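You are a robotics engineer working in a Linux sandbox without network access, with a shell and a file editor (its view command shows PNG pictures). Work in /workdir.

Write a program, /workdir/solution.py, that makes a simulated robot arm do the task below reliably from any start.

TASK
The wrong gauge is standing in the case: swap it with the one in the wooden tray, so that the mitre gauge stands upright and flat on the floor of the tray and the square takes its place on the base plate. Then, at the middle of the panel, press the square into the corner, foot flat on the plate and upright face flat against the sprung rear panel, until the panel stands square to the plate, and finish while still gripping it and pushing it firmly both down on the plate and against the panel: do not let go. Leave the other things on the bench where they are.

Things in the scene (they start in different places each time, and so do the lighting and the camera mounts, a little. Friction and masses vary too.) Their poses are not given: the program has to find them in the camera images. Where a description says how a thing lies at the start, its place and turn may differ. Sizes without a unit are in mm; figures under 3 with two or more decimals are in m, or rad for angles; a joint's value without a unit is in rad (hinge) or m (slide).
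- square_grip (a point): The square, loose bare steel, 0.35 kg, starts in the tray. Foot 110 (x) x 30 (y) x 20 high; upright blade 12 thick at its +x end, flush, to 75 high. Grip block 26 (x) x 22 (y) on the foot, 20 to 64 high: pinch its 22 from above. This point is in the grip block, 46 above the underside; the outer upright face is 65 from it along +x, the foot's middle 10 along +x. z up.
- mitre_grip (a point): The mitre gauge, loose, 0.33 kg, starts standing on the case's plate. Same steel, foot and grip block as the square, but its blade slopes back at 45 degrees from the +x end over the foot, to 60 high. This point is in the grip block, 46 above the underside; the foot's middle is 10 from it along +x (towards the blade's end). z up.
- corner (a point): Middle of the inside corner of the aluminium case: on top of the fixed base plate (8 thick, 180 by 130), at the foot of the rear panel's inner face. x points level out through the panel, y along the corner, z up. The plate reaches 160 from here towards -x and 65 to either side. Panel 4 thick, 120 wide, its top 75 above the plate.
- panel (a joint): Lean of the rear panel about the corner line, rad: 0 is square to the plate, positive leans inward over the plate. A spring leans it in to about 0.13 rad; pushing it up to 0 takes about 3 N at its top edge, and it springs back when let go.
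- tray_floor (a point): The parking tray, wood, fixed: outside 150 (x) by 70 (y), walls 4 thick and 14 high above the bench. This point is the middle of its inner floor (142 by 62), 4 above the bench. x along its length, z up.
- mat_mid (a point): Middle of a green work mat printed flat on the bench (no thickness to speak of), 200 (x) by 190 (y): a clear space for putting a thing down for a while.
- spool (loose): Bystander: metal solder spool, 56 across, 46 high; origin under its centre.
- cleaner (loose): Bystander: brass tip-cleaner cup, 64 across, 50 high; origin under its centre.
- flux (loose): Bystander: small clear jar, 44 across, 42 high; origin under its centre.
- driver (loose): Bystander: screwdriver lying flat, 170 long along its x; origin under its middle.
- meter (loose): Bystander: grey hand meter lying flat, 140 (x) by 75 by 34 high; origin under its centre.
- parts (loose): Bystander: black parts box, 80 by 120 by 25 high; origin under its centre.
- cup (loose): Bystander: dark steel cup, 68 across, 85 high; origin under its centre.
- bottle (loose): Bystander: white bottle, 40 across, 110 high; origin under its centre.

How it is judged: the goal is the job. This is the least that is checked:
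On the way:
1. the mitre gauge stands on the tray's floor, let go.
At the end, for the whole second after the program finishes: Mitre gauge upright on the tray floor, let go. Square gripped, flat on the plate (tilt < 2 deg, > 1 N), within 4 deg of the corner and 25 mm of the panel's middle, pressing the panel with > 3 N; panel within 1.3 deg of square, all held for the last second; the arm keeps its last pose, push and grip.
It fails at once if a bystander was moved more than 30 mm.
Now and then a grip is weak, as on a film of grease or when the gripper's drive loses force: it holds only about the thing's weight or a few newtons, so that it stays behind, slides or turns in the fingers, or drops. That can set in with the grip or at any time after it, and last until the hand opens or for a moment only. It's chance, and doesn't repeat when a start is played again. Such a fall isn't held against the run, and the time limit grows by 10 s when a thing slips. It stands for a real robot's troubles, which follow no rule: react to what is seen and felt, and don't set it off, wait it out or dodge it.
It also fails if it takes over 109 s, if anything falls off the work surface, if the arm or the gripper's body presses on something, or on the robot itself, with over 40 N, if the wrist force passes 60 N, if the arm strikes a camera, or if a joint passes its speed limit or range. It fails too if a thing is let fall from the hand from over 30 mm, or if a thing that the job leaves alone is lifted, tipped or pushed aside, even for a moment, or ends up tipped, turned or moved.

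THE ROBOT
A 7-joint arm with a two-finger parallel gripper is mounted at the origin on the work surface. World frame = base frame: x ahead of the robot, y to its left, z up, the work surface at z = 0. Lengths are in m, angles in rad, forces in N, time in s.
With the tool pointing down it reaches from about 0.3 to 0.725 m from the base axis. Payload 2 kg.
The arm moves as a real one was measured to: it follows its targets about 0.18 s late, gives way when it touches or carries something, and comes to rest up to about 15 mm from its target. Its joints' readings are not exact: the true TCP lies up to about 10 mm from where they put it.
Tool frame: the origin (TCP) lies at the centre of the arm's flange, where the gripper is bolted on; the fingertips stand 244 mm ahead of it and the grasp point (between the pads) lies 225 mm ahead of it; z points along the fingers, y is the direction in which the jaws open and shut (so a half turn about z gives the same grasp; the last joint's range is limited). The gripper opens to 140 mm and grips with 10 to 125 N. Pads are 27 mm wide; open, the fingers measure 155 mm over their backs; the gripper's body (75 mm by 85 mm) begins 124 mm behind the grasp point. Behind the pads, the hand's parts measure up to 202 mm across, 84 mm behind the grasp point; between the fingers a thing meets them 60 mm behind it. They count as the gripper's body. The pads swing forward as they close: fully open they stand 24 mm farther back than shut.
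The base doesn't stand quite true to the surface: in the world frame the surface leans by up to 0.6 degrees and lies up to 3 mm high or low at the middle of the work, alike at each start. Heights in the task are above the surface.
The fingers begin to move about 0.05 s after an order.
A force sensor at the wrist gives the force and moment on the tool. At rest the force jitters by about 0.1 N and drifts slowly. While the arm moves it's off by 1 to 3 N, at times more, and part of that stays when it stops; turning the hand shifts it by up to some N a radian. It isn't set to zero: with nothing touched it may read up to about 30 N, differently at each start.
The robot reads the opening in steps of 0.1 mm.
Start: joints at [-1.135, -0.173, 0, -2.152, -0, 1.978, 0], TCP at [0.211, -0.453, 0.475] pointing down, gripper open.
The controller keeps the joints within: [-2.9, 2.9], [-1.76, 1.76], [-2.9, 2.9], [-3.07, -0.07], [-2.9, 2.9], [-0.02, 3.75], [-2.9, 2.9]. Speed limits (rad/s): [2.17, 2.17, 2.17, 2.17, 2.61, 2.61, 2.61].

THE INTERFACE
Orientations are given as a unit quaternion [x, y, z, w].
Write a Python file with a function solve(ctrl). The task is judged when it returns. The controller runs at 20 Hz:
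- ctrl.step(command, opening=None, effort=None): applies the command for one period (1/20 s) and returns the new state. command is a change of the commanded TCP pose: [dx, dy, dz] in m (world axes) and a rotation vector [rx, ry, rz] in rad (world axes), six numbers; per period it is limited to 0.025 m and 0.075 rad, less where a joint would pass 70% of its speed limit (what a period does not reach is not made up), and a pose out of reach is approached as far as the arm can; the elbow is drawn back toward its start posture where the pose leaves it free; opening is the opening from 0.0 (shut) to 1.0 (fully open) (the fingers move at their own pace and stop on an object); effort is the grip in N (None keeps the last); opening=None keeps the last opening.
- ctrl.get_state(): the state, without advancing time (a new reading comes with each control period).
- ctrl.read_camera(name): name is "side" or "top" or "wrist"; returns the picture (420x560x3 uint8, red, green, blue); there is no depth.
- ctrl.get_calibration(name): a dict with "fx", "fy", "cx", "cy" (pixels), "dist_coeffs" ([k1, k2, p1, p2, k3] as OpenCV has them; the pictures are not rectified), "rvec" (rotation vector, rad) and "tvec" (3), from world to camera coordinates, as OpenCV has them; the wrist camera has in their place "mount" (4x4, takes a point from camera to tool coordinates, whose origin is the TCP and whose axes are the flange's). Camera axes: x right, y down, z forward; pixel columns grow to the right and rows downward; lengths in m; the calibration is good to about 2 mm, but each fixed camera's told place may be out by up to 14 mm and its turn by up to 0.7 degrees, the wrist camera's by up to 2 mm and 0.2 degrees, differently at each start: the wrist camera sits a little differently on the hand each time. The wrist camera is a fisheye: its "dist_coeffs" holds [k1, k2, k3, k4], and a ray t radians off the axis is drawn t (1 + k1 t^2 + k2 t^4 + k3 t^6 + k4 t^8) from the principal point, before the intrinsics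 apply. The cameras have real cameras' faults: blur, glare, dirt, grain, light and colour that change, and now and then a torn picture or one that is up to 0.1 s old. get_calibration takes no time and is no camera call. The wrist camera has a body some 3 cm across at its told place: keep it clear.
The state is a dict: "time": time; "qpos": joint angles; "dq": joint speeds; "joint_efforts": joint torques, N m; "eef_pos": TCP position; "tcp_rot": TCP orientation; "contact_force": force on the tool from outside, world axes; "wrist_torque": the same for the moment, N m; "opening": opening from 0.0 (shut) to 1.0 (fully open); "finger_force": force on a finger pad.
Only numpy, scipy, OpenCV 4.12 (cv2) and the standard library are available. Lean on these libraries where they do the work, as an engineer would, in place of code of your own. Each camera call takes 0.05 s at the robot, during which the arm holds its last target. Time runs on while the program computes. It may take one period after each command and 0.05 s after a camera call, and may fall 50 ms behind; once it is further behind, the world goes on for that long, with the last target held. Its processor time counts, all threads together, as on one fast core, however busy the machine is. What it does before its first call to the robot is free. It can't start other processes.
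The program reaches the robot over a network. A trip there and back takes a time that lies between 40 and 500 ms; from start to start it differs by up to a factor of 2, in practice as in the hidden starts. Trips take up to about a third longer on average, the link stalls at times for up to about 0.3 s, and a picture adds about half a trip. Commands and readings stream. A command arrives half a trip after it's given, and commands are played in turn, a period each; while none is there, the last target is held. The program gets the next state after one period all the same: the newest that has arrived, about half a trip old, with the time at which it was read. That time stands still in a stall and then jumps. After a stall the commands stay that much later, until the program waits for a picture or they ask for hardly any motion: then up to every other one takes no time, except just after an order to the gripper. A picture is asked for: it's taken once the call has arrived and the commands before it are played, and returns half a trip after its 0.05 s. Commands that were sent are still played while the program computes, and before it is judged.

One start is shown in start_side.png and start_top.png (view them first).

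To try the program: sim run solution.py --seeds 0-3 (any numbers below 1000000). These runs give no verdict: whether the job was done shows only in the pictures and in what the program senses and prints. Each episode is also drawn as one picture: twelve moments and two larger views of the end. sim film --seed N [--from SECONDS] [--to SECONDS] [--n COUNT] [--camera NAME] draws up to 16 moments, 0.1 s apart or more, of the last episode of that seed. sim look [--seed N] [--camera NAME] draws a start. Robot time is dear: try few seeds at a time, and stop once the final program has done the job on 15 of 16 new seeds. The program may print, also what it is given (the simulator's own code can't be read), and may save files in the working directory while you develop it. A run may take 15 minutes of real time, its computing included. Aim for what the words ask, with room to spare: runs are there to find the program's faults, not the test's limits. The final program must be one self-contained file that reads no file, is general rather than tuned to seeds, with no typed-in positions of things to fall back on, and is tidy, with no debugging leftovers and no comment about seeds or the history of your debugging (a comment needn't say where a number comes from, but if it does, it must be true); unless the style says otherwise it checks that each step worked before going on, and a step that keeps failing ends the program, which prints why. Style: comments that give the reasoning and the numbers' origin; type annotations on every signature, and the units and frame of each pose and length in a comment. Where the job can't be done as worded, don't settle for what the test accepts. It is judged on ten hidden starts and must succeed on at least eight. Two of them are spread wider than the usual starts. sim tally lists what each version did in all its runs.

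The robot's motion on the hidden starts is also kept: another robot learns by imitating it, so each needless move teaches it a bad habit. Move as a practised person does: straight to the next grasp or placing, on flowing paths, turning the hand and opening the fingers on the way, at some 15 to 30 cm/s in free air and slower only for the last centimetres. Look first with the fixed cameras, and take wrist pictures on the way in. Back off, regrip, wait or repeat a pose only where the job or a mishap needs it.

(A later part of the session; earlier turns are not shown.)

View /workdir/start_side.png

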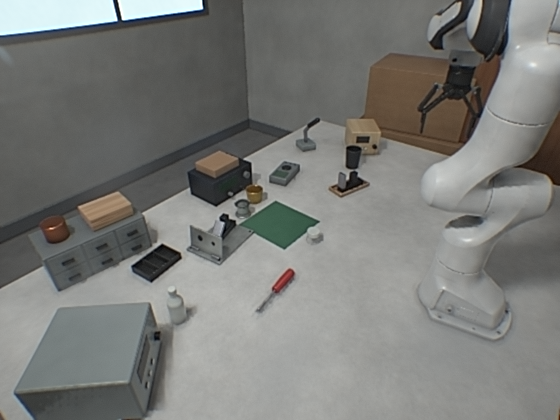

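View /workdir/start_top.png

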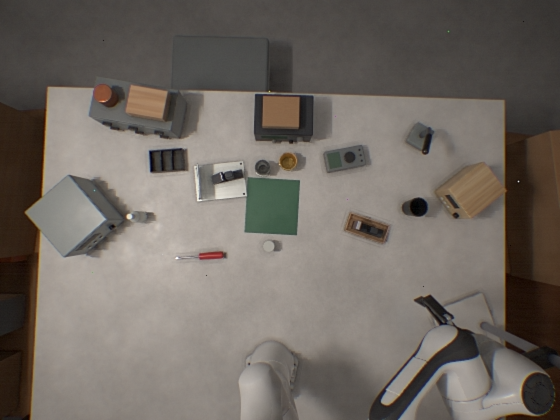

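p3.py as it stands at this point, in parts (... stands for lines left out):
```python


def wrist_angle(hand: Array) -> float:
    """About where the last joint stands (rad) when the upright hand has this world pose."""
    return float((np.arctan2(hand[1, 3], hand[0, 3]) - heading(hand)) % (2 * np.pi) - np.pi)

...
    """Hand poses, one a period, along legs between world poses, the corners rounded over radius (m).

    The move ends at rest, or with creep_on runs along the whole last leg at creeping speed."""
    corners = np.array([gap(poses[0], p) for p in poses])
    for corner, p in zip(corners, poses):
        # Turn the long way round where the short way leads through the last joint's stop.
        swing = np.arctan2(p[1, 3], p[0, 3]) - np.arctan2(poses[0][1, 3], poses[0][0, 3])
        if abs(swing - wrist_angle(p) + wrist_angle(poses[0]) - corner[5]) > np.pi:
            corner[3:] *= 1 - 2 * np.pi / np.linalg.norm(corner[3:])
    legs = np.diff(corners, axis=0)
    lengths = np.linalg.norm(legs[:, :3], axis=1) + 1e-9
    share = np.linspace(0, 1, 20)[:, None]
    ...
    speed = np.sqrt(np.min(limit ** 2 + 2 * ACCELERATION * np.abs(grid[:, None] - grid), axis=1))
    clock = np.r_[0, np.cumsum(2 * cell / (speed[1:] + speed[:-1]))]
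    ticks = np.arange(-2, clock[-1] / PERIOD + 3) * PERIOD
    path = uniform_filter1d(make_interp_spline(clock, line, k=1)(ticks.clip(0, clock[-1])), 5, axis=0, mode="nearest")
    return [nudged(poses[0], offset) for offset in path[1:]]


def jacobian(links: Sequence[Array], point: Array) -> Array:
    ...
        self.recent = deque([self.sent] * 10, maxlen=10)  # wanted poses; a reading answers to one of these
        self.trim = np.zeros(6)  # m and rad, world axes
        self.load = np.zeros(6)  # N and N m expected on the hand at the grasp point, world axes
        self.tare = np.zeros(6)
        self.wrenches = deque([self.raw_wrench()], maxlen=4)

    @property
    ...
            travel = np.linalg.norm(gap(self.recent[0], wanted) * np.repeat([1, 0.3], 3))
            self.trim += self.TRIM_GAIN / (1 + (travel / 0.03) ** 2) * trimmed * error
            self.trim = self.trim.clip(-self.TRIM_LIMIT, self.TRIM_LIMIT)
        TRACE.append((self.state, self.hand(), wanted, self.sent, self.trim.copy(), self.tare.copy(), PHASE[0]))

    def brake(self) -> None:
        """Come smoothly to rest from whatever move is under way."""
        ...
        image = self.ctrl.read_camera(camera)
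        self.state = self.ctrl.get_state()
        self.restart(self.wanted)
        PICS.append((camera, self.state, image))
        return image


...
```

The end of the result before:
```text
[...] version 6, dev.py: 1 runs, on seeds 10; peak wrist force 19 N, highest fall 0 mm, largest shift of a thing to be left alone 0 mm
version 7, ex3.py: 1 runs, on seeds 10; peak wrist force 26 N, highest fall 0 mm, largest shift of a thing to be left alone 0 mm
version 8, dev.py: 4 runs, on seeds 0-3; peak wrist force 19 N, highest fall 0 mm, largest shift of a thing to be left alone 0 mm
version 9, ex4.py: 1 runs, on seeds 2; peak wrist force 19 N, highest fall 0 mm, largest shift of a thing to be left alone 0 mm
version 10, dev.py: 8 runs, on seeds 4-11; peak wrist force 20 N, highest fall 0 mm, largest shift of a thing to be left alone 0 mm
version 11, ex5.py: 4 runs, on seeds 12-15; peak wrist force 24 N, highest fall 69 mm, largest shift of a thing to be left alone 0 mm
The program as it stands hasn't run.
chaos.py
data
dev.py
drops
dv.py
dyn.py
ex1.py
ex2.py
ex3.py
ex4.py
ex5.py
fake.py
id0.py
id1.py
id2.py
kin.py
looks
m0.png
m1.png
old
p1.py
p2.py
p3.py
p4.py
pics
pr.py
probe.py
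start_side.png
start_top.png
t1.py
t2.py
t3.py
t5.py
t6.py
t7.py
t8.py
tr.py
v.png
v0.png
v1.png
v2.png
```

```bash
cd /workdir && sed -n 252,268p p4.py; cat t3.py dv.py t6.py; ls drops data | head -60; sim --help
```

View /workdir/start_side.png

```text
                self.headroom = 0.03
                raise Mishap(name, "bumped into something on the way")
            readings.append(np.r_[arm.raw_wrench(), arm.hand()[2, 3]])
        else:
            raise Mishap(name, "met nothing to stand on")
        # The sensor's zero wanders with each move, so take it from the last slow millimetres in the air.
        in_air = [reading[:6] for reading in readings if reading[6] > arm.hand()[2, 3] + 1.2 * MM]
        arm.tare = np.median((in_air or [readings[0][:6]])[-6:], axis=0)
        self.say('touch'); print('   touch',name,'%.1f'%arm.state['time'],'z',round(z,3),(gap(target,arm.hand())*1000).round(1))
        arm.restart(at_height(arm.wanted, arm.hand()[2, 3]))
        early = arm.hand()[2, 3] - target[2, 3]
        if abs(early) > 7 * MM:
            self.release(name)
            raise Mishap(name, f"touched down {early / MM:+.0f} mm off, so it has slid in the fingers or stands on something")

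    def put_back(self, name: str, start: Array) -> None:
        """Take the hand back to the world pose where it gripped, and let go there."""
import sys,pickle,time
exec(open('p1.py').read()+open('p2.py').read()); from dv import *
np.set_printoptions(precision=1,suppress=True,linewidth=200)
rows=[]
for sd in range(32,80):
    s,cal,im=pickle.load(open(f'data/probe_{sd}.pkl','rb')); DBG.clear();LOG.clear()
    sc=Scene({n:cal[n] for n in ('top','side')}); t=time.process_time()
    try: sc.survey(im,s['qpos'],.14)
    except Failure as e: print(sd,e,LOG); continue
    t=time.process_time()-t
    print(sd,'%.2f'%t,' '.join('%s:%.2f/%.1f'%(d[0][:2]+d[1][0],d[2],0) for d in DBG).replace('/0.0',''),'| res',np.array([np.abs(f(sc.values)).max() for f in sc.sightings]),'prior %.1f'%np.abs(sc.values[:22]/sc.SPREAD).max())
    print('    ',[(l[0],l[1][:3]) for l in LOG[1:]])
    T={n:sc.start_pose(n) for n in sc.names}
    a=inv(T['tray'])@T['square'];b=inv(T['case'])@T['mitre']
    print('    sq',(a@pose(.01))[:2,3]*1e3,round(heading(a),2),'mi',b[:2,3]*1e3,round(heading(b),2),'case',T['case'][:2,3]*1e3,round(heading(T['case']),2),'tray',T['tray'][:2,3]*1e3)
    for names in (('tray','square'),('case','mitre')):
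        for c in ('top','side'):
            o=[d[3] for d in DBG if d[0] in names and d[1]==c]
            rows.append(draw(im[c],o,o[0].pixels.mean(0),40,3))
for k in range(2): cv2.imwrite(f'v{k}.png',grid(rows[64*k:64*k+64],8))
import cv2,numpy as np
def draw(im,outlines,center,half,scale=5):
    x0,y0=int(center[0]-half),int(center[1]-half)
    c=cv2.getRectSubPix(np.ascontiguousarray(im[...,::-1]),(2*half,2*half),(x0+half-.5,y0+half-.5))
    c=cv2.resize(c,None,fx=scale,fy=scale,interpolation=cv2.INTER_CUBIC)
    cols=[(0,255,255),(0,0,255),(255,0,0),(255,0,255)]
    for o in outlines:
        for p,l in zip(o.pixels,o.looks):
            q=(p-(x0,y0)+.5)*scale-.5
            cv2.circle(c,(int(round(q[0])),int(round(q[1]))),1,cols[l],-1)
    return c
def grid(ims,n):
    ims=list(ims)
    while len(ims)%n: ims.append(np.zeros_like(ims[0]))
    return np.vstack([np.hstack(ims[i:i+n]) for i in range(0,len(ims),n)])
import pickle,glob,time
exec(''.join(open(f'p{i}.py').read() for i in (1,2,3,4))); from dv import *
np.set_printoptions(suppress=True,linewidth=220,precision=2)
class C0:
    def __init__(s,cal,st): s.cal=cal;s.st=st
    def get_calibration(s,n): return s.cal[n]
    def get_state(s): return s.st
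ims=[]
for f in sorted(glob.glob('drops/run_*')):
    T,P,C=pickle.load(open(f,'rb'))
    ks=[i for i in range(2,len(P)) if P[i][0]=='top']
    S=C.get('searches')
    for n,k in enumerate(ks[:1] if S is None else ks):
        j=Job(C0(C['cal'],P[k][1])); sc=j.scene; sc.values=C['values'];sc.names=C['names']; j.arm.joint_zeros=sc.values[12:19]
        sc.plan=PlanView(P[0][2],sc.camera('top'))
        sc.first_maps={'top':edge_maps(P[0][2]),'side':edge_maps(P[1][2])}
        if S is None:
            name='square' if '827828' in f else 'mitre'; j.moved=dict(C['moved']); j.taken_from=sc.start_pose('mat' if name=='square' else name)
            last=[x for x in T if x[0]['time']<P[k-1][1]['time'] and x[-1]=='carry'][-1][1]
        else: name,last,j.moved,j.taken_from=S[n]
        t=time.process_time(); LOG.clear(); at,s=j.search(name,{'top':P[k][2],'side':P[k+1][2]},last); print(f[-12:],name,round(s,2),at[2],'%.2f'%(time.process_time()-t),LOG)
        for c,im in (('top',P[k][2]),('side',P[k+1][2])):
            o=Outline(View(sc.camera(c),None),MODELS[name],at,()); ims.append(draw(im,[o],o.pixels.mean(0),40,4))
cv2.imwrite('v.png',grid(ims,6))
data:
ex1.pkl
ex2.pkl
last.pkl
par.npy
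par2.npy
probe_0.pkl
probe_1.pkl
probe_10.pkl
probe_11.pkl
probe_12.pkl
probe_13.pkl
probe_14.pkl
probe_15.pkl
probe_16.pkl
probe_17.pkl
probe_18.pkl
probe_19.pkl
probe_2.pkl
probe_20.pkl
probe_21.pkl
probe_22.pkl
probe_23.pkl
probe_24.pkl
probe_25.pkl
probe_26.pkl
probe_27.pkl
probe_28.pkl
probe_29.pkl
probe_3.pkl
probe_30.pkl
probe_31.pkl
probe_32.pkl
probe_33.pkl
probe_34.pkl
probe_35.pkl
probe_36.pkl
probe_37.pkl
probe_38.pkl
probe_39.pkl
probe_4.pkl
probe_40.pkl
probe_41.pkl
probe_42.pkl
probe_43.pkl
probe_44.pkl
probe_45.pkl
probe_46.pkl
probe_47.pkl
probe_48.pkl
probe_49.pkl
probe_5.pkl
probe_50.pkl
probe_51.pkl
probe_52.pkl
probe_53.pkl
probe_54.pkl
probe_55.pkl
probe_56.pkl
probe_57.pkl
usage: sim [-h] {run,look,film,tally} ...

positional arguments:
  {run,look,film,tally}

options:
  -h, --help            show this help message and exit
```

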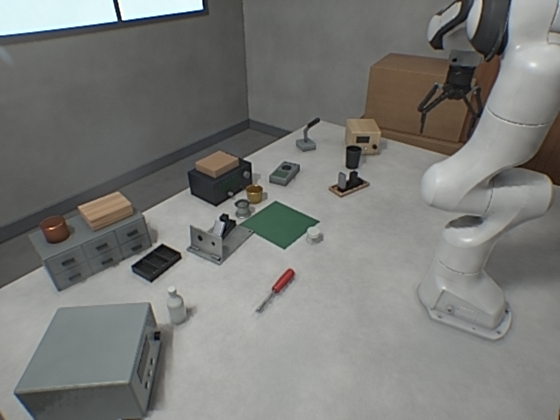

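```bash
cd /workdir && mkdir -p old/parts && cp p1.py p2.py p3.py p4.py old/parts/ && cat > build.py <<'EOF'
import re
def sub(s, a, b):
    assert s.count(a) == 1, (s.count(a), a)
    return s.replace(a, b)
p1, p2, p3 = (open(f'p{i}.py').read() for i in (1, 2, 3))
head = '''"""Swap the mitre gauge in the case for the square in the tray, and press the square into the corner.

The square goes to the mat, the mitre to the tray, and the square to the corner. Things are found
by fitting their outlines to the two fixed cameras, which are tied to the arm by the hand's own
outline. The wrist camera is not used: on many starts its picture is too dark to show anything.
Heights and the corner itself are found by touch.

Units are m, rad, N and s unless a comment says mm. A pose is a 4x4 matrix that takes points from
a thing's own frame to the world, or to the frame that its comment names.
"""
'''
p1 = sub(p1, '''                    rows.append(np.c_[a + share * (b - a), np.tile(np.r_[(b - a) / count, n1, n2, look], (count, 1))])
''', '''                    common = np.r_[(b - a) / count, n1, n2, look]
                    rows.append(np.c_[a + share * (b - a), np.tile(common, (count, 1))])
''')
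p1 = sub(p1, '"""Whether the sight line to each point meets a solid within reach times its length."""',
 '"""Whether the line from eye to each point (m, own frame) meets a solid within reach times its length."""')
p1 = sub(p1, '''float, width: float) -> Array:
        side =''', '''float, width: float) -> Array:
        """Corners of a bar between two (y, z) points; all in mm, tool frame."""
        side =''')
p1 = sub(p1, '''              bar(knuckle + (-4, 6.7), knuckle + (-4, 71.7), 4, 27), bar(knuckle - (0, 5), knuckle + (0, 34), 10, 27)]  # pad, holder
''', '''              bar(knuckle + (-4, 6.7), knuckle + (-4, 71.7), 4, 27),  # the pad
              bar(knuckle - (0, 5), knuckle + (0, 34), 10, 27)]  # its holder
''')
p1 = sub(p1, '''HEIGHT = {"square": 4 * MM, "mitre": 8 * MM, "tray": 4 * MM, "case": 8 * MM, "mat": 0.0}  # m above the bench at the start
''', '''# Each frame's height above the bench at the start, m.
HEIGHT = {"square": 4 * MM, "mitre": 8 * MM, "tray": 4 * MM, "case": 8 * MM, "mat": 0.0}
''')
p1 = sub(p1, '''    def edges(channel: Array) -> tuple[Array, Array]:
''', '''    def edges(channel: Array) -> tuple[Array, Array]:
        """The channel's slopes along the columns and the rows, over its local contrast."""
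''')
p1 = sub(p1, '''        cv2.fillConvexPoly(mask, cv2.convexHull(camera.project(apply(at, model.corners)).round().astype(np.int32)), 0)
''', '''        pixels = camera.project(apply(at, model.corners)).round().astype(np.int32)
        cv2.fillConvexPoly(mask, cv2.convexHull(pixels), 0)
''')
p1 = sub(p1, '''others: Sequence[Placed]) -> None:
        eye =''', '''others: Sequence[Placed]) -> None:
        """at: the model's world pose; others: things that may hide it."""
        eye =''')
p1 = sub(p1, '''            where = (nudges.astype(np.float32) @ flow).reshape(len(nudges), -1, 2) + self.pixels[part].astype(np.float32)
''', '''            where = (nudges.astype(np.float32) @ flow).reshape(len(nudges), -1, 2)
            where += self.pixels[part].astype(np.float32)
''')
p1 = sub(p1, '''the arm's reach and a margin

''', '''the arm's reach and a margin
''')
p1 = sub(p1, '''            np.add.at(kernel, (row, column), edge_weights(inward @ rotation.T, np.full(len(rim), look)) @ (1, 1j) * length)
''', '''            weights = edge_weights(inward @ rotation.T, np.full(len(rim), look))
            np.add.at(kernel, (row, column), weights @ (1, 1j) * length)
''')
p1 = sub(p1, '"""Corners of a box with the given ranges."""', '"""Corners of a box with the given ranges (mm, a model\'s frame)."""')
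p1 = sub(p1, '"""Corners of an (x, z) profile drawn out to a width along y."""', '"""Corners of an (x, z) profile drawn out to a width along y (mm, a model\'s frame)."""')
p1 = sub(p1, '"""The v for which nudged(a, v) is b."""', '"""The v (m and rad) for which nudged(a, v) is b."""')

p2 = p2[:p2.index('    def best_of(')]
p2 = sub(p2, '''    def __init__(self, calibrations: dict[str, dict[str, Any]]) -> None:
''', '''    def __init__(self, calibrations: dict[str, dict[str, Any]], images: dict[str, Array]) -> None:
        """Takes each fixed camera's calibration and its picture of the start."""
''')
p2 = sub(p2, '''in standard errors
''', '''in standard errors
        self.first_images = images
        self.first_maps = {camera: edge_maps(image) for camera, image in images.items()}
        self.plan = PlanView(images["top"], self.camera("top"))
''')
p2 = sub(p2, '''    def note(self, camera: str, points: Array, seen_at: Array, pose_of: Callable[[Array], Array], error: float) -> None:
        """Keep the pixels (good to error) of a body's points, which the camera saw at world pose seen_at."""''',
'''    def note(self, camera: str, points: Array, seen_at: Array, pose_of: Callable[[Array], Array],
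             error: float) -> None:
        """Keep the pixels (good to error) of a body's points (m, own frame), seen at the world pose seen_at."""''')
p2 = sub(p2, '''    def sight_thing(self, name: str, camera: str, maps: list[Array], span: Array, others: Sequence[Placed] = ()) -> float:
        """Look for a thing near its place in one picture and note it; returns the score."""
        view, model = View(self.camera(camera), maps), MODELS[name]''',
'''    def sight_thing(self, name: str, camera: str, span: Array, others: Sequence[Placed]) -> None:
        """Look for a thing within span (m and rad, world axes) of its place in one first picture, and note it."""
        view, model = View(self.camera(camera), self.first_maps[camera]), MODELS[name]''')
p2 = sub(p2, '''        DBG.append((name, camera, score, Outline(view, model, at, others)))
        return score
''', '')
p2 = sub(p2, '''        DBG.append(("hand", camera, score, Outline(view, model, at, ())))
''', '')
p2 = sub(p2, '''        def tool(values: Array) -> Array:
''', '''        def tool(values: Array) -> Array:
            """World pose of the tool frame."""
''')
p2 = sub(p2, '''        def misfit(values: Array) -> Array:
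''', '''        def misfit(values: Array) -> Array:
            """All sightings' misfits, in standard errors."""
''')
p2 = sub(p2, '''SEEN = 0.45  # score from which a fit counts as having found its thing
''', '''SEEN = 0.45  # score from which one view of a thing is trusted
FOUND = 0.4  # score under which the best fit of a search is not its thing
''')
p2 += '''    def best_of(self, name: str, maps: dict[str, list[Array]], guesses: Iterable[Array], span: Array,
                others: Sequence[Placed] = ()) -> tuple[Array, float]:
        """Fit a thing within span (m and rad) of each guessed world pose; returns the best pose and its score."""
        views, model = [View(self.camera(camera), maps[camera]) for camera in maps], MODELS[name]
        rough = sorted((fit(views, model, guess, span, others, rough=True) for guess in guesses), key=itemgetter(1))
        fine = (fit(views, model, at, np.minimum(span, 1.5 * GRAIN), others) for at, _ in rough[-2:])
        return max(fine, key=itemgetter(1))

    def survey(self, joints: Array, opening: float) -> None:
        """Find everything in the first pictures (joint readings in rad, opening in m), or fail."""
        maps, near = self.first_maps, level_span(6 * MM, 0.05)

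        def enter(name: str, found: tuple[Array, float], side_span: Array, others: Sequence[Placed] = ()) -> None:
            """Take in a search's world pose and score, and note what each camera sees there."""
            if found[1] < FOUND:
                raise Failure(f"the {name} is not to be seen (score {found[1]:.2f})")
            self.add(name, found[0])
            self.sight_thing(name, "top", near, others)
            self.sight_thing(name, "side", side_span, others)

        # The mat, the tray and the hand stand out by colour, and bring the cameras into agreement.
        for camera in self.CAMERAS:
            self.sight_hand(camera, maps[camera], joints, opening, 0.04)
        for name, size, look in (("mat", (0.2, 0.19), GREEN), ("tray", (0.15, 0.07), WOOD)):
            places = self.plan.peaks(self.plan.rectangles(size, look), 3)
            guesses = [self.on_bench(*place, HEIGHT[name]) for place in places]
            found = self.best_of(name, {"top": maps["top"]}, guesses, level_span(8 * MM, 0.08))
            enter(name, found, level_span(0.06, 0.04))
        self.reconcile()

        # Grey on grey, the case needs both pictures and the gauge on it to tell it from other oblongs.
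        top, side = (PlanView(self.first_images[camera], self.camera(camera)) for camera in self.CAMERAS)
        self.plan = top
        for name in ("mat", "tray"):
            top.rule_out(self.start_pose(name), 0.1)
        plates = top.rectangles((0.18, 0.13), PLAIN) + 0.7 * side.rectangles((0.18, 0.13), PLAIN)
        plates += 0.7 * cv2.dilate(top.rectangles((0.11, 0.03), DARK).max(axis=0), np.ones((21, 21), np.uint8))
        guesses = [self.on_bench(x, y, yaw + flip, HEIGHT["case"]) @ pose(70 * MM)  # from plate's middle to corner
                   for x, y, yaw in top.peaks(plates, 5) for flip in (0, np.pi)]
        enter("case", self.best_of("case", maps, guesses, level_span(15 * MM, 0.1)), near)

        tray, case = self.start_pose("tray"), self.start_pose("case")
        guesses = [tray @ pose(yaw=flip) @ inv(FOOT_MIDDLE) for flip in (0, np.pi)]
        enter("square", self.best_of("square", maps, guesses, level_span(16 * MM, 0.3)), near)
        # The mitre looks much the same either way round, so it must show clearly that it faces away from the panel.
        panel, found = [(MODELS["case"], case)], []
        for flip in (0, np.pi):
            guesses = [case @ pose(-90 * MM, yaw=flip + yaw) @ inv(FOOT_MIDDLE) for yaw in np.linspace(-0.5, 0.5, 5)]
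            found.append(self.best_of("mitre", maps, guesses, level_span(40 * MM, 0.14), panel))
        enter("mitre", found[found[1][1] > found[0][1] + 0.08], near, panel)
        self.reconcile()
'''
p1 = sub(p1, 'from typing import', 'from operator import itemgetter\nfrom typing import')
p1 = sub(p1, '''Placed = tuple''', '''FOOT_MIDDLE, TOE = pose(10 * MM), pose(65 * MM)  # in a gauge's frame, on its underside
Placed = tuple''')

p3 = p3[:p3.index('\n\nTRACE=[]')]
p3 = sub(p3, '''        TRACE.append((self.state, self.hand(), wanted, self.sent, self.trim.copy(), self.tare.copy(), PHASE[0]))
''', '')
p3 = sub(p3, '''        PICS.append((camera, self.state, image))
''', '')
p3 = sub(p3, '''    corners = np.array([gap(poses[0], p) for p in poses])
    for corner, p in zip(corners, poses):
        # Turn the long way round where the short way leads through the last joint's stop.
        swing = np.arctan2(p[1, 3], p[0, 3]) - np.arctan2(poses[0][1, 3], poses[0][0, 3])
        if abs(swing - wrist_angle(p) + wrist_angle(poses[0]) - corner[5]) > np.pi:
            corner[3:] *= 1 - 2 * np.pi / np.linalg.norm(corner[3:])
''', '''    corners = np.array([np.r_[p[:3, 3], Rotation.from_matrix(p[:3, :3]).as_euler("ZYX")] for p in poses])
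    # The heading is reckoned from the last joint's angle, so that no turn leads through that joint's stop.
    corners[:, 3] = np.arctan2(corners[:, 1], corners[:, 0]) - [wrist_angle(p) + np.pi for p in poses]
''')
p3 = sub(p3, '''    path = uniform_filter1d(make_interp_spline(clock, line, k=1)(ticks.clip(0, clock[-1])), 5, axis=0, mode="nearest")
    return [nudged(poses[0], offset) for offset in path[1:]]
''', '''    path = make_interp_spline(clock, line, k=1)(ticks.clip(0, clock[-1]))
    path = uniform_filter1d(path, 5, axis=0, mode="nearest")[1:]  # takes the jerk out
    return [twist(row) for row in np.c_[path[:, :3], Rotation.from_euler("ZYX", path[:, 3:]).as_rotvec()]]
''')
p3 = sub(p3, "        self.tare = np.zeros(6)\n", "        self.tare = np.zeros(6)  # N and N m, world axes: what the sensor reads with nothing touched\n")
p3 = sub(p3, "when the upright hand has this world pose", "when the hand, pointing down, has this world pose")
open('solution.py', 'w').write(head + p1 + p2 + p3 + open('job.py').read())
EOF
cat > job.py <<'EOF'


# -------------------------------------------------------------------------------- job
WEIGHT = {"square": 3.4, "mitre": 3.2}  # N
OTHER = {"square": "mitre", "mitre": "square"}
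BALANCE = {"square": 16 * MM, "mitre": 14 * MM}  # centre of mass ahead of the grip point, from the shapes
# Hand frame in the gauge's frame. The mitre's wider blade ends close to the block, so its grasp keeps back.
ON_BLOCK = {"square": pose(0, 0, 48 * MM), "mitre": pose(-7 * MM, 0, 48 * MM)}
TURNS = (np.eye(4), pose(yaw=np.pi))  # the two ways round
# How a dropped gauge may rest: its pose in the frame of one that stands in the same place.
ATTITUDES = (np.eye(4), twist(np.array([-0.02, 0, 0.065, 0, np.pi / 2, 0])),  # standing, and on its toe
             twist(np.array([0, -0.01, 0.015, -np.pi / 2, 0, 0])), twist(np.array([0, 0.01, 0.015, np.pi / 2, 0, 0])))
UPRIGHT = 0.8  # cosine of the tilt up to which a gauge is gripped as if it stood
GRIP = 80.0  # N
HOVER = 60 * MM  # behind the grasp: the fingertips are then 14 mm over the square's blade
TRAVEL = 0.14  # m, world z of the empty hand's grasp point: the tips clear the panel by 38 mm
BUMP = 13.0  # N: well over a gauge's weight and the sensor's error in motion
STANDOFF = 25 * MM  # from the toe to the corner when the square is set down; the panel overhangs 10 mm of it
PUSH, PRESS = 10.0, 12.0  # N on the panel and down on the plate: firm, and over the sensor's error by far
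SPRING = 3.0  # N at the panel's top edge
TRIES = 6  # mishaps after which the job is given up


class Mishap(Exception):
    """A step with a gauge went wrong in a way that another try may mend."""

    def __init__(self, gauge: str, what: str) -> None:
        super().__init__(f"{gauge}: {what}")
        self.gauge = gauge


@dataclass
class Grasp:
    """A way to pinch a gauge."""
    at: Array  # the hand frame in the gauge's frame
    width: float = 22 * MM  # between the pinched faces
    opening: float = 62 * MM  # on the way in and out: 16 mm of room on each side of a blade


def raised(t: Array, height: float) -> Array:
    """A world pose moved up by height (m)."""
    return nudged(t, np.array([0, 0, height, 0, 0, 0]))


def at_height(t: Array, z: float) -> Array:
    """A world pose moved to world z (m)."""
    return raised(t, z - t[2, 3])


def distance_to_segment(points: Array, a: Array, b: Array) -> Array:
    """Distance of points from the segment ab, all in the same units and frame."""
    share = np.clip((points - a) @ (b - a) / ((b - a) @ (b - a) + 1e-12), 0, 1)
    return np.linalg.norm(points - a - share[..., None] * (b - a), axis=-1)


def spine(gauge: Array) -> Array:
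    """World x and y (m) of five points from heel to toe of a gauge with this world pose."""
    return apply(gauge, np.linspace((-0.045, 0, 0), (0.065, 0, 0), 5))[:, :2]


def distance_to_gauge(points: Array, gauge: Array) -> Array:
    """Level distance (m) of world points (x and y, m) from the spine of a gauge with this world pose."""
    return distance_to_segment(points, *spine(gauge)[[0, -1]])


def awkwardness(hands: Sequence[Array]) -> float:
    """How far (rad) the last joint turns through these world hand poses, and much more if it nears its stop."""
    angles = np.array([wrist_angle(hand) for hand in hands])
    # The joint's range is 2.9 rad; its angle is known less well for a tilted hand.
    limits = np.array([2.75 if hand[2, 2] > UPRIGHT else 2.3 for hand in hands])
    return float(np.abs(np.diff(angles)).sum() + 100 * (np.abs(angles) - limits).clip(min=0).sum())


def first_look(arm: Arm) -> Scene:
    """Survey the bench from the start posture; a picture may be torn, so up to three times."""
    calibrations = {camera: arm.ctrl.get_calibration(camera) for camera in Scene.CAMERAS}
    for _ in range(3):
        scene = Scene(calibrations, {camera: arm.picture(camera) for camera in Scene.CAMERAS})
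        try:
            scene.survey(arm.state["qpos"], arm.opening())
        except Failure as why:
            print(why)
        else:
            arm.set_joint_zeros(scene.values[Scene.JOINTS])
            return scene
    raise Failure("the bench cannot be made out in the pictures")


class Job:
    """Square to the mat, mitre to the tray, square into the corner."""

    def __init__(self, arm: Arm, scene: Scene) -> None:
        self.arm, self.scene = arm, scene
        self.moved: dict[str, Array] = {}  # last known world poses of gauges that have left their first place
        self.unseen: set[str] = set()  # gauges that were let go and not yet looked at
        self.holding: str | None = None
        self.grasp = Grasp(np.eye(4))  # the one in use
        self.held = np.eye(4)  # the gripped gauge in the hand frame
        self.taken_from = np.eye(4)  # world pose of the gauge that was last reached for
        self.shy = 0.0  # m, by which to grip higher and nearer the heel after catching a blade or a foot
        self.headroom = 0.0  # m, added to the carrying height

    # ---- knowing
    def where(self, name: str) -> Array:
        """World pose of a thing."""
        return self.moved[name] if name in self.moved else self.scene.start_pose(name)

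    def standing(self, t: Array) -> Array:
        """The world pose of a gauge that stands flat on whatever lies under the world pose t."""
        middle = (t @ FOOT_MIDDLE)[:3, 3]
        height = 0.0
        for name in ("case", "tray"):
            base = MODELS[name].corners[:8, :2]
            place = apply(inv(self.where(name)), middle)[:2]
            if (base.min(axis=0) < place).all() and (place < base.max(axis=0)).all():
                height = HEIGHT[name]
        return self.scene.on_bench(*t[:2, 3], heading(t), height)

    def mitre_in_tray(self) -> bool:
        """Whether the mitre is upright with all of its foot 3 mm inside the walls, and so flat on the floor."""
        mitre = inv(self.where("tray")) @ self.where("mitre")
        foot = apply(mitre, MODELS["mitre"].corners[:8])
        return bool(mitre[2, 2] > 0.99 and abs(mitre[2, 3]) < 6 * MM and (np.abs(foot[:, :2]) < (0.068, 0.028)).all())

    def square_in_the_way(self) -> bool:
        """Whether the square stands too near the mitre or the tray for the fingers to work there."""
        places = (self.where("mitre"), self.where("tray") @ inv(FOOT_MIDDLE))
        return any(distance_to_gauge(spine(self.where("square")), place).min() < 0.065 for place in places)

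    def panel_line(self) -> Array:
        """World x and y (m) of points along the leaning panel, at half its height."""
        return apply(self.where("case"), np.linspace((-5 * MM, -0.06, 0), (-5 * MM, 0.06, 0), 13))[:, :2]

    def around(self, name: str) -> list[Placed]:
        """What may hide a gauge from a camera."""
        hand = (hand_model(self.arm.opening()), self.arm.hand() @ inv(HAND))
        return [hand, (MODELS["case"], self.where("case")), (MODELS[OTHER[name]], self.where(OTHER[name]))]

    # ---- choosing
    def mat_place(self, name: str, yaw: float) -> tuple[Array, float]:
        """World pose with this heading (rad) for a gauge on clear green, and its merit (m of room)."""
        plan, mat = self.scene.plan, self.where("mat")
        red, green, blue = cv2.split(cv2.GaussianBlur(plan.image.astype(np.float32), (0, 0), 1.0))
        greenness = (green - (red + blue) / 2) / (green + 25)
        inside = (np.abs((plan.places - mat[:2, 3]) @ mat[:2, :2]) < (0.1, 0.095)).all(axis=2)
        clear = inside & (greenness > 0.3 * np.median(greenness[inside]))
        clear &= distance_to_gauge(plan.places, self.where(OTHER[name])) > 0.02
        room = cv2.distanceTransform(clear.astype(np.uint8), cv2.DIST_L2, 5) * plan.CELL
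        cells = np.round(0.045 * np.array([np.cos(yaw), np.sin(yaw)]) / plan.CELL).astype(int)
        ends = np.minimum(*(np.roll(room, sign * cells, axis=(1, 0)) for sign in (1, -1)))
        places = plan.places[inside]
        aside = distance_to_segment(places, self.where("mitre")[:2, 3], self.where("tray")[:2, 3])
        # The open fingers need 60 mm about the middle and the foot 30 mm about its ends.
        # Given that, the square had best stand aside from the mitre's way.
        merit = (np.minimum(room - 0.06, ends - 0.03).clip(max=0)[inside]
                 + 0.1 * (name == "square") * aside.clip(max=0.08) - 0.02 * np.linalg.norm(places - mat[:2, 3], axis=1))
        return self.scene.on_bench(*places[np.argmax(merit)], yaw, 0.0) @ inv(FOOT_MIDDLE), float(merit.max())

    def grasp_for(self, name: str) -> Grasp:
        """How to pinch a gauge as it now rests.

        On a fallen one the hand leans 45 degrees towards its top, and so as far the other way once it stands."""
        up = self.where(name)[2, :3]  # the vertical, in the gauge's frame
        if up[2] > UPRIGHT:
            return Grasp(pose(-self.shy, 0, self.shy) @ ON_BLOCK[name])
        lean = np.array([0, 0, 0, 0, np.pi / 4, 0])
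        if abs(up[0]) > abs(up[1]):
            return Grasp(ON_BLOCK[name] @ twist(np.sign(up[0]) * lean))
        # On its side only the foot's ends are free. The pads' corners just clear the bench before and after
        # the turn; at this opening their tips stand 6 mm ahead of the grasp point.
        tips = pose(10 * MM, np.sign(up[1]) * 2.5 * MM, 13 * MM, np.sign(up[1]) * np.pi / 2) @ twist(lean)
        return Grasp(tips @ pose(z=6 * MM), 110 * MM, FULL_OPENING)

    def righting_place(self, name: str) -> Array:
        """World pose on the mat at which to stand a fallen gauge up, with room for the leaning hand."""
        grasp = self.grasp_for(name).at
        tall = np.vstack([self.panel_line(), spine(self.where(OTHER[name]))])
        options = []
        for yaw in heading(self.where("mat")) + np.arange(8) * np.pi / 4:
            place, merit = self.mat_place(name, yaw)
            knuckles = (place @ grasp @ pose(z=0.07))[:2, 3]
            merit += min(0.0, np.linalg.norm(tall - knuckles, axis=1).min() - 0.11)  # the hand is 0.2 m across
            merit -= 0.01 * min(awkwardness([t @ grasp @ turn for t in (self.where(name), place)]) for turn in TURNS)
            options.append((place, merit))
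        return max(options, key=itemgetter(1))[0]

    def carry_height(self, name: str, start: Array, goal: Array) -> float:
        """World z (m) for a gauge's underside between two world poses: low, so that a fall does little harm."""
        tracks = list(zip(spine(start), spine(goal)))
        if max(np.linalg.norm(b - a) for a, b in tracks) < 0.03:  # a mere correction: over a tray wall at most
            return max(start[2, 3], goal[2, 3]) + 0.016 + self.headroom
        height = 0.072  # over the 50 mm cleaner and the other low things that may stand near the way
        # The panel's top is 83 mm high and a gauge's 75 mm. Only the toe is meant to come near the panel.
        for points, berths, clear in ((self.panel_line(), [0.035] * 4 + [0.017], 0.114),
                                      (spine(self.where(OTHER[name])), [0.05] * 5, 0.104)):
            if any(distance_to_segment(points, *track).min() < berth for track, berth in zip(tracks, berths)):
                height = max(height, clear)
        return height + self.headroom

    # ---- moving
    def follow(self, name: str, way: Sequence[Array]) -> None:
        """Move the empty, open hand through world poses, on an errand for a gauge."""
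        arm = self.arm
        before = arm.raw_wrench()[:3]
        for wanted in flowing([arm.wanted, *way]):
            arm.step(wanted, self.grasp.opening)
            if np.linalg.norm(arm.raw_wrench()[:3] - before) > 1.5 * BUMP:  # it may have begun in contact
                arm.yield_to_contact()
                raise Mishap(name, "the hand bumped into something")

    def glance(self) -> None:
        """One side picture: tie the hand to the camera here, and see that what was let go stands as it was left."""
        arm, scene = self.arm, self.scene
        maps = edge_maps(arm.picture("side"))
        if scene.sight_hand("side", maps, arm.state["qpos"], arm.opening(), 0.025):
            scene.reconcile()
            arm.set_joint_zeros(scene.values[Scene.JOINTS])
        view = View(scene.camera("side"), maps)
        for name in sorted(self.unseen):
            others = self.around(name)
            if Outline(view, MODELS[name], self.where(name), others).length > 60:  # pixels; less proves nothing
                self.unseen.remove(name)
                at, score = fit([view], MODELS[name], self.where(name), level_span(16 * MM, 0.1), others)
                # One slanting view is good to some 8 mm; within that, the hand that left it knows better.
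                if score < SEEN or np.linalg.norm(gap(self.where(name), at)[:3]) > 13 * MM:
                    raise Mishap(name, "does not stand where it was left")

    def pick(self, name: str, goal: Array) -> None:
        """Go to a gauge and grip it, the way round that also suits its goal (a world pose)."""
        arm = self.arm
        self.taken_from = self.where(name)
        self.grasp = grasp = self.grasp_for(name)
        grasp.at = min((grasp.at @ turn for turn in TURNS),
                       key=lambda at: awkwardness([arm.wanted, self.taken_from @ at, goal @ at]))
        hover = self.taken_from @ grasp.at @ pose(z=HOVER)
        way = [hover]
        if np.linalg.norm(gap(arm.wanted, hover) * (1, 1, 0, 0.06, 0.06, 0.06)) > 0.025:  # not yet over it
            way.insert(0, at_height(hover, TRAVEL))
            if arm.wanted[2, 3] < TRAVEL:
                way.insert(0, at_height(arm.wanted, TRAVEL))
        self.follow(name, way)
        self.glance()
        if np.linalg.norm(arm.error()[:3]) > 0.03:
            raise Failure(f"the hand cannot get to the {name}")
        target = self.where(name) @ grasp.at
        self.follow(name, [target @ pose(z=HOVER / 2), target])
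        for _ in range(26):  # enough for the fingers' travel and the slowest link
            arm.step(arm.wanted, 0.0, GRIP, NO_AXES)
            if arm.state["finger_force"] > 0.8 * GRIP:
                break
        else:
            raise Mishap(name, f"the grip does not build up ({arm.state['finger_force']:.0f} N)")
        arm.step(arm.wanted, trimmed=NO_AXES)
        excess = arm.opening() - grasp.width  # at this grip the fingers flex, and a good pinch reads 2.5 mm under
        if not -5 * MM < excess < 1 * MM or arm.error()[2] < -8 * MM:
            self.shy += 4 * MM * (excess > 0)
            raise Mishap(name, f"the fingers did not get it as meant (opening {arm.opening() / MM:.0f} mm)")
        # The pads centre the gauge and square it to themselves; they leave its pitch and its place along them.
        self.held = twist(gap(np.eye(4), inv(arm.hand()) @ target) * (1, 0, 1, 0, 1, 0)) @ inv(grasp.at)
        self.holding, self.shy = name, 0.0

    def check_grip(self, name: str) -> None:
        """Keep track of the held gauge, and raise a Mishap if it has left the fingers."""
        if self.arm.opening() < self.grasp.width - 8 * MM:
            self.holding = None
            raise Mishap(name, "slipped out of the fingers")
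        self.moved[name] = self.arm.hand() @ self.held

    def carrying_way(self, name: str, goal: Array) -> list[Array]:
        """World hand poses that take the held gauge up, across and down through the world pose goal."""
        start, target, case = self.arm.wanted, goal @ inv(self.held), self.where("case")
        top = start.copy()
        toe = apply(inv(case), (start @ self.held @ TOE)[:3, 3])
        if -0.03 < toe[0] < 0.005 and abs(toe[1]) < 0.07:
            top[:3, 3] -= (toe[0] + 0.03) * case[:3, 0]  # out from under the leaning panel
        z = self.carry_height(name, top @ self.held, goal) + target[2, 3] - goal[2, 3]
        # The height is known to a few mm: creep from 10 mm above it, and far enough to build up a force.
        return [start, at_height(top, z), at_height(target, z), raised(target, 0.01), raised(target, -0.03)]

    def set_down(self, name: str, goal: Array) -> None:
        """Carry the held gauge to a world pose and lower it until it stands."""
        arm = self.arm
        start, target = arm.wanted, goal @ inv(self.held)
        far = np.linalg.norm(gap(start, target)[:2]) > 0.08
        weight = np.array([0, 0, -WEIGHT[name]])  # N, world axes
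        balance = apply(self.held, np.array([BALANCE[name], 0, 0]))  # m, hand frame
        log = [np.r_[arm.raw_wrench(), start[2, 3], arm.state["time"]]]  # wrench, the hand's world z (m), time (s)
        lowered = 0  # periods of the final descent
        for wanted in flowing(self.carrying_way(name, goal), creep_on=True):
            arm.load += 0.4 * (np.r_[weight, np.cross(wanted[:3, :3] @ balance, weight)] - arm.load)
            lowered += bool(np.linalg.norm(gap(wanted, target)[:2]) < 12 * MM
                            and wanted[2, 3] < min(arm.wanted[2, 3], target[2, 3] + 0.055))
            arm.step(wanted, trimmed=ALL_BUT_Z if lowered else ALL_AXES)
            self.check_grip(name)
            z, time = arm.hand()[2, 3], arm.state["time"]
            if time == log[-1][7]:  # the link has stalled
                continue
            if far and arm.state["finger_force"] < GRIP / 2 and np.linalg.norm(gap(start, wanted)[:2]) < 0.06:
                self.put_back(name, start)
                raise Mishap(name, "the grip went weak")
            force = arm.raw_wrench()[:3] - np.median(log[-30:], axis=0)[:3]
            bumped = np.linalg.norm(force) > BUMP
            # The force reading wanders in motion, so a light touch counts only if the hand has stopped too,
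            # and is farther behind its order than the link's delay can explain.
            rise, took = (z, time) - log[-3:][0][6:]
            stopped = (lowered >= 10 and force[2] > 2.5 and abs(rise / took) < CREEP / 4
                       and z > arm.recent[0][2, 3] + 1 * MM)
            if (bumped or stopped) and lowered and z < target[2, 3] + 0.05:
                break
            if bumped:
                arm.yield_to_contact()
                self.headroom += 0.03
                raise Mishap(name, "bumped into something on the way")
            log.append(np.r_[arm.raw_wrench(), z, time])
        else:
            raise Mishap(name, "met nothing to stand on")
        # The sensor's zero shifts with each move, so take it from the last slow millimetres in the air.
        in_air = [entry for entry in log if entry[6] > z + 1.2 * MM] or log[:1]
        arm.tare = np.median(in_air[-6:], axis=0)[:6]
        arm.restart(at_height(arm.wanted, z))
        early = z - target[2, 3]
        if abs(early) > 7 * MM:  # on a tray wall it would be 10 mm
            self.release(name)
            raise Mishap(name, f"touched down {early / MM:+.0f} mm off: it has slid, or stands on something")

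    def put_back(self, name: str, start: Array) -> None:
        """Go back to the world hand pose start and let go: better than losing a loose gauge on the way."""
        arm = self.arm
        arm.brake()
        way = [arm.wanted, at_height(start, arm.wanted[2, 3]), raised(start, 6 * MM), start]
        for wanted in flowing(way, creep_on=True):
            arm.step(wanted)
            self.check_grip(name)
        self.release(name)

    def release(self, name: str) -> None:
        """Open the fingers about a gauge that rests on something."""
        arm = self.arm
        arm.load = np.zeros(6)
        for _ in range(26):  # enough for the fingers' travel and the slowest link
            arm.step(arm.wanted, self.grasp.opening, trimmed=NO_AXES)
            if arm.opening() > self.grasp.width + 10 * MM:
                break
        else:
            raise Failure("the fingers do not open")
        self.holding, self.headroom = None, 0.0
        self.moved[name] = self.standing(self.where(name))
        self.unseen.add(name)

    def bring(self, name: str, goal: Array) -> None:
        """Stand a gauge at a world pose, still gripped."""
        if self.holding != name:
            self.pick(name, goal)
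        self.set_down(name, goal)

    def press(self) -> None:
        """Slide the standing square into the corner, then lean on it until it sits firm and flat.

        The panel comes first, while the foot bears lightly: pressed down, it would stick short of the corner."""
        arm, case = self.arm, self.where("case")
        out, along, up = case[:3, :3].T
        start, carried = arm.wanted, arm.load.copy()
        way = -apply(inv(case), (start @ self.held @ TOE)[:3, 3])[0]  # m, from the toe to the corner

        def reaction(push: float, bear: float) -> Array:
            """World wrench at the grasp point when the square bears on the panel and the plate (N)."""
            spring = min(push, SPRING)  # at the blade's top; the rest goes into the corner
            forces = np.array([-spring * out, (spring - push) * out, bear * up])
            places = apply(self.held, np.array([(0.065, 0, 0.075), (0.065, 0, 0), (0.01, 0, 0)])) @ start[:3, :3].T
            return np.r_[forces.sum(axis=0), np.cross(places, forces).sum(axis=0)]

        aim = np.array([PUSH, PRESS + WEIGHT["square"]])
        extra, pitch = np.zeros(2), 0.0  # what feedback adds to the forces (N) and to the square's pitch (rad)
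        home, steady = np.inf, 0  # when (s) the corner was felt; readings in a row that were good
        trouble = "does not settle firm and flat in the corner"
        for t in np.arange(0, 7, PERIOD):
            slid = (1 - np.cos(np.pi * min(t / 0.9, 1))) / 2
            push, bear = np.interp(t, (0.4, 0.8, 1.2), (0, SPRING, aim[0])), np.interp(t - home, (0, 0.5), (1, aim[1]))
            arm.load = carried + reaction(push + extra[0], bear + extra[1])
            pivot = nudged(start @ self.held @ TOE, np.r_[out * way * slid, pitch * along])
            time = arm.state["time"]
            # Once the foot bears, the plate sets the hand's tilt and the panel its heading.
            arm.step(pivot @ inv(self.held @ TOE), trimmed=np.repeat([0, t < home + 0.25], 3))
            self.check_grip("square")
            square = self.where("square")
            beyond = apply(inv(case), (square @ TOE)[:3, 3])[0]  # m, of the toe past the corner
            sunk = (start[:3, 3] - arm.hand()[:3, 3]) @ up  # m
            if beyond > 10 * MM or sunk > 5 * MM or abs(pitch) > 0.07:
                trouble = "gives way in the fingers"
                break
            if t < 1.2 or arm.state["time"] == time:
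                continue
            wrench = arm.wrench((square @ FOOT_MIDDLE)[:3, 3])
            felt = np.array([-wrench[:3] @ out, wrench[:3] @ up])
            if t < home:
                # It is in the corner when it takes more than the spring and the foot's friction could give.
                if felt[0] - 0.6 * felt[1] > SPRING + 2:
                    home = t
                elif t > 1.8:
                    extra[0] = min(extra[0] + 0.3, 7)
            if t < home + 0.85:  # the readings show the full load only by then
                continue
            short = aim - felt
            extra = (extra + 0.1 * (short - short.clip(-1.5, 1.5))).clip(-5, 7)
            # Less the spring's share, the moment tells how far (m) ahead of its middle the foot bears.
            # Near the toe or the heel, 55 mm out, it may be tipped: rock it until the load moves inward.
            bears_at = -(wrench[3:] @ along + SPRING * 0.075) / max(felt[1], 5.0)
            pitch -= PERIOD * np.clip(1.2 * (bears_at - np.clip(bears_at, -0.025, 0.025)), -0.03, 0.03)
            good = ((np.abs(short) < (3, 5)).all() and abs(bears_at) < 0.04 and beyond > -10 * MM
                    and arm.state["finger_force"] > GRIP / 2)
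            steady = steady + 1 if good else 0
            if steady >= 8:
                print(f"done: the square presses the panel with {felt[0]:.0f} N and the plate with {felt[1]:.0f} N")
                return
        # Ease off and draw back before letting go, or the panel would fling the square back.
        arm.load = carried
        arm.yield_to_contact()
        for wanted in flowing([arm.wanted, nudged(start, np.r_[out * (way + max(beyond, 0) - STANDOFF), 0, 0, 0])]):
            arm.step(wanted, trimmed=NO_AXES)
        self.moved["square"] = case @ pose(-STANDOFF) @ inv(TOE)
        self.release("square")
        raise Mishap("square", trouble)

    # ---- mending
    def new_edges(self, name: str, camera: str, image: Array) -> list[Array]:
        """Edge maps for finding a gauge again, with the start's background and the other gauge toned down."""
        scene, seen_by = self.scene, self.scene.camera(camera)
        fixed = outside(seen_by, image.shape, [(MODELS[gauge], scene.start_pose(gauge)) for gauge in WEIGHT])
        free = outside(seen_by, image.shape, [(MODELS[OTHER[name]], self.where(OTHER[name]))])
        return [(now - 0.7 * fixed * first) * (0.3 + 0.7 * free)
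                for now, first in zip(edge_maps(image), scene.first_maps[camera])]

    def search(self, name: str, images: dict[str, Array], last: Array) -> tuple[Array, float]:
        """World pose and score of a gauge that stands or lies somewhere near its way to the world pose last."""
        scene, others = self.scene, self.around(name)
        maps = {camera: self.new_edges(name, camera, image) for camera, image in images.items()}
        plan = PlanView(images["top"], scene.camera("top"))
        # Look where the picture has changed since the start, or where the gauge stood then.
        change = np.log((plan.image + 25.0) / (scene.plan.image + 25.0))
        change = np.linalg.norm(cv2.GaussianBlur(change - np.median(change, axis=(0, 1)), (0, 0), 1.5), axis=2)
        change = cv2.GaussianBlur(change.clip(max=0.5), (0, 0), 4) / 0.5
        change[np.linalg.norm(plan.places - scene.start_pose(name)[:2, 3], axis=2) < 0.04] = 1
        plan.open &= distance_to_segment(plan.places, self.taken_from[:2, 3], last[:2, 3]) < 0.15
        plan.open &= distance_to_gauge(plan.places, self.where(OTHER[name])) > 0.026
        bars = plan.rectangles((0.1, 0.028), DARK) + 0.5 * plan.rectangles((0.1, 0.028), PLAIN)
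        guesses = [self.standing(pose(x, y, 0, yaw) @ turn @ inv(FOOT_MIDDLE)) @ attitude
                   for x, y, yaw in plan.peaks(bars * change, 7) for turn in TURNS for attitude in ATTITUDES]
        flat = scene.best_of(name, maps, guesses + [self.standing(last)], level_span(0.025, 0.3), others)
        # It may have come to rest on an edge of the tray or the plate.
        aslant = scene.best_of(name, maps, [flat[0]], np.array([4 * MM, 4 * MM, 6 * MM, 0.15, 0.15, 0.05]), others)
        return aslant if aslant[1] > flat[1] + 0.08 else flat

    def find_again(self, name: str) -> None:
        """Find a gauge that is not where it should be, starting from its last known place."""
        arm, scene, last = self.arm, self.scene, self.where(name)
        arm.brake()
        arm.load = np.zeros(6)
        self.unseen.discard(name)
        self.follow(name, [at_height(arm.wanted, max(arm.wanted[2, 3], 0.11))])  # the tips just over a gauge
        # Mostly it stands about where it left the hand, and the side camera shows that at once.
        maps, others = self.new_edges(name, "side", arm.picture("side")), self.around(name)
        guesses = [self.standing(last), self.standing(self.taken_from)]
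        at, score = scene.best_of(name, {"side": maps}, guesses, level_span(0.03, 0.25), others)
        in_sight = Outline(View(scene.camera("side"), maps), MODELS[name], at, others).length > 100  # pixels
        if score > 0.7 and in_sight and abs(gap(at, self.standing(at))[2]) < 2 * MM:
            self.moved[name] = at
            return
        # Draw in to 0.33 m from the base: from there the arm hides the bench from neither camera.
        x, y = 0.33 * arm.wanted[:2, 3] / np.linalg.norm(arm.wanted[:2, 3])
        self.follow(name, [at_height(arm.wanted, max(TRAVEL, arm.wanted[2, 3])), pose(x, y, 0.18, heading(arm.wanted))])
        for _ in range(3):
            at, score = self.search(name, {camera: arm.picture(camera) for camera in Scene.CAMERAS}, last)
            if score > 0.55:  # a search over so many poses also turns up middling scores by chance
                self.moved[name] = at
                return
        raise Failure(f"the {name} cannot be found again, standing or lying (score {score:.2f})")

    def stand_up(self, name: str, place: Array) -> None:
        """Turn a fallen gauge upright and leave it at a world pose."""
        self.headroom += 0.035  # for its toe, which swings under the hand
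        self.bring(name, place)
        self.release(name)
        self.follow(name, [at_height(self.arm.wanted, TRAVEL)])  # clear of it before the fingers narrow

    def run(self) -> None:
        """Do the job, taking up again after each mishap from how things then stand."""
        lost: str | None = None
        fallen: tuple[str, Array] | None = None  # a gauge, and the world pose at which to stand it up
        parked = False  # whether the square is out of the mitre's way
        for _ in range(TRIES):
            try:
                if lost:
                    self.find_again(lost)
                    if self.where(lost)[2, 2] < UPRIGHT:
                        print(f"the {lost} has fallen over")
                        fallen = (lost, self.righting_place(lost))
                    elif fallen and fallen[0] == lost:
                        fallen = None
                if fallen:
                    self.stand_up(*fallen)
                if "square" in (lost, fallen and fallen[0]):
                    parked = not self.square_in_the_way()
                fallen = None
                if self.holding == "mitre" or not self.mitre_in_tray():
                    if not parked:
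                        self.bring("square", self.mat_place("square", heading(self.where("case")))[0])
                        self.release("square")
                        parked = True
                    tray = self.where("tray")
                    turn = TURNS[int(tray[:3, 0] @ self.where("mitre")[:3, 0] < 0)]
                    self.bring("mitre", tray @ turn @ inv(FOOT_MIDDLE))
                    self.release("mitre")
                self.bring("square", self.where("case") @ pose(-STANDOFF) @ inv(TOE))
                self.press()
                return
            except Mishap as mishap:
                print(f"at {self.arm.state['time']:.1f} s, {mishap}")
                lost = None if self.holding else mishap.gauge
        raise Failure(f"{TRIES} tries have gone wrong")


def solve(ctrl: Any) -> None:
    """Do the job, or print why it cannot be done."""
    arm = Arm(ctrl)
    try:
        Job(arm, first_look(arm)).run()
    except Failure as why:
        print("stopped:", why)
EOF
python build.py && wc -l solution.py && awk 'length>120{print FILENAME": "FNR": "length}' solution.py; python -m pyflakes solution.py; cat fake.py; ls data | grep run_
```

```text
1269 solution.py
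exec(open('p1.py').read()+open('p3.py').read())
import dyn
np.set_printoptions(precision=1,suppress=True,linewidth=200)
class Fake:
    def __init__(s,seed):
        r=np.random.default_rng(seed); E=np.load('data/par.npy' if seed%2 else 'data/par2.npy'); s.E=E; s.full=seed%2
        s.Fc=E[14:21]*r.uniform(.8,1.2,7); s.q=dyn.Q0.copy(); s.qd=s.q.copy(); s.qf=s.q.copy(); s.v=np.zeros(7); s.T=link_poses(s.q)[-1]; s.t=0; s.n=r.integers(3,6); s.h=[]; s.F=0; s.run(); s.true=[]
    def run(s):
        E=s.E; L,J=dyn.jac(s.q); K=np.diag(E[:7])+J.T*E[28:30].repeat(3)@J; D=np.diag(E[7:14])+J.T*E[30:32].repeat(3)@J
        Jw=jacobian(L[:4],L[4][:3,3])[:3]
        M=np.diag(E[21:28])+(dyn.mass(s.q) if s.full else E[38]*Jw.T@Jw+E[39]*J[:3].T@J[:3])
        for _ in range(5):
            s.qf+=(s.qd-s.qf)*.26; rhs=M@s.v+.01*(K@(s.qf-s.q)+J[2]*s.F)
            for _ in range(3): s.v=np.linalg.solve(M+.01*(D+np.diag(s.Fc/np.sqrt(s.v**2+.001**2))),rhs)
            s.q=s.q+.01*s.v
        s.t+=.05; s.h.append(dict(time=s.t,qpos=s.q,dq=s.v,contact_force=np.zeros(3),wrist_torque=np.zeros(3),opening=1))
    def get_state(s): return s.h[-1]
    def step(s,c,o=None,e=None):
        s.T=nudged(s.T,c); s.qd=dyn.ik(s.qd,s.T,.04); s.run(); return s.h[max(0,len(s.h)-1-s.n)]
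    def read_camera(s,n):
        for _ in range(s.n): s.run()
def trial(seed,show=False):
    r=np.random.default_rng(seed); f=Fake(seed); a=Arm(f); sg=r.choice([-1,1]); out=[]
    P=[pose(r.uniform(.42,.62),sg*r.uniform(.15,.35),.05,1.57+r.uniform(-.3,.3)),pose(.53,0,.047,1.57),pose(r.uniform(.42,.62),-sg*r.uniform(.15,.35),.05,1.57+r.uniform(-.3,.3))]
    up=lambda t,z: nudged(t,np.array([0,0,z,0,0,0])); true=lambda: link_poses(f.q)[-1]@HAND; low=0
    def go(p,**k):
        for w in flowing([a.wanted]+p,**k): a.step(w)
    for A,B in ((0,1),(2,0)):
        go(([up(a.wanted,.11)] if A else [])+[up(P[A],.11),up(P[A],.06)]); a.step(a.wanted)
        q=true(); a.picture('side'); out.append(gap(q,true()))
        go([up(P[A],.03),P[A]])
        for _ in range(3): a.step(a.wanted)
        out.append(gap(true(),P[A]))
        for _ in range(10): a.step(a.wanted,trimmed=NO_AXES)
        f.F=-3.4;a.load[2]=-3.4
        go([up(P[A],.08),up(P[B],.08),up(P[B],.012),P[B]],creep_on=True); out.append(gap(true(),P[B]))
        f.F=0;a.load[2]=0
        for _ in range(6): a.step(a.wanted,trimmed=NO_AXES)
    return np.array(out)*1e3,f.t
if __name__=='__main__':
  for FF,V0,G,GT in ((.9,.01,.09,.06),(1,.01,.09,.06),(.8,.01,.09,.06),(.9,.003,.09,.06),(.9,.03,.09,.06),(.9,.01,.05,.06),(.9,.01,.13,.06),(.9,.01,.09,.03),(.9,.01,.09,.15)):
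    Arm.FF,Arm.V0,Arm.TRIM_GAIN,Arm.GATE=FF,V0,G,GT
    R=[trial(s) for s in range(8)]; X=np.array([x for x,t in R]); print(FF,V0,G,GT,'t',R[0][1])
    for k in range(3): print('    ',np.sqrt((X[:,k::3]**2).mean((0,1))),np.abs(X[:,k::3]).max((0,1)))
```

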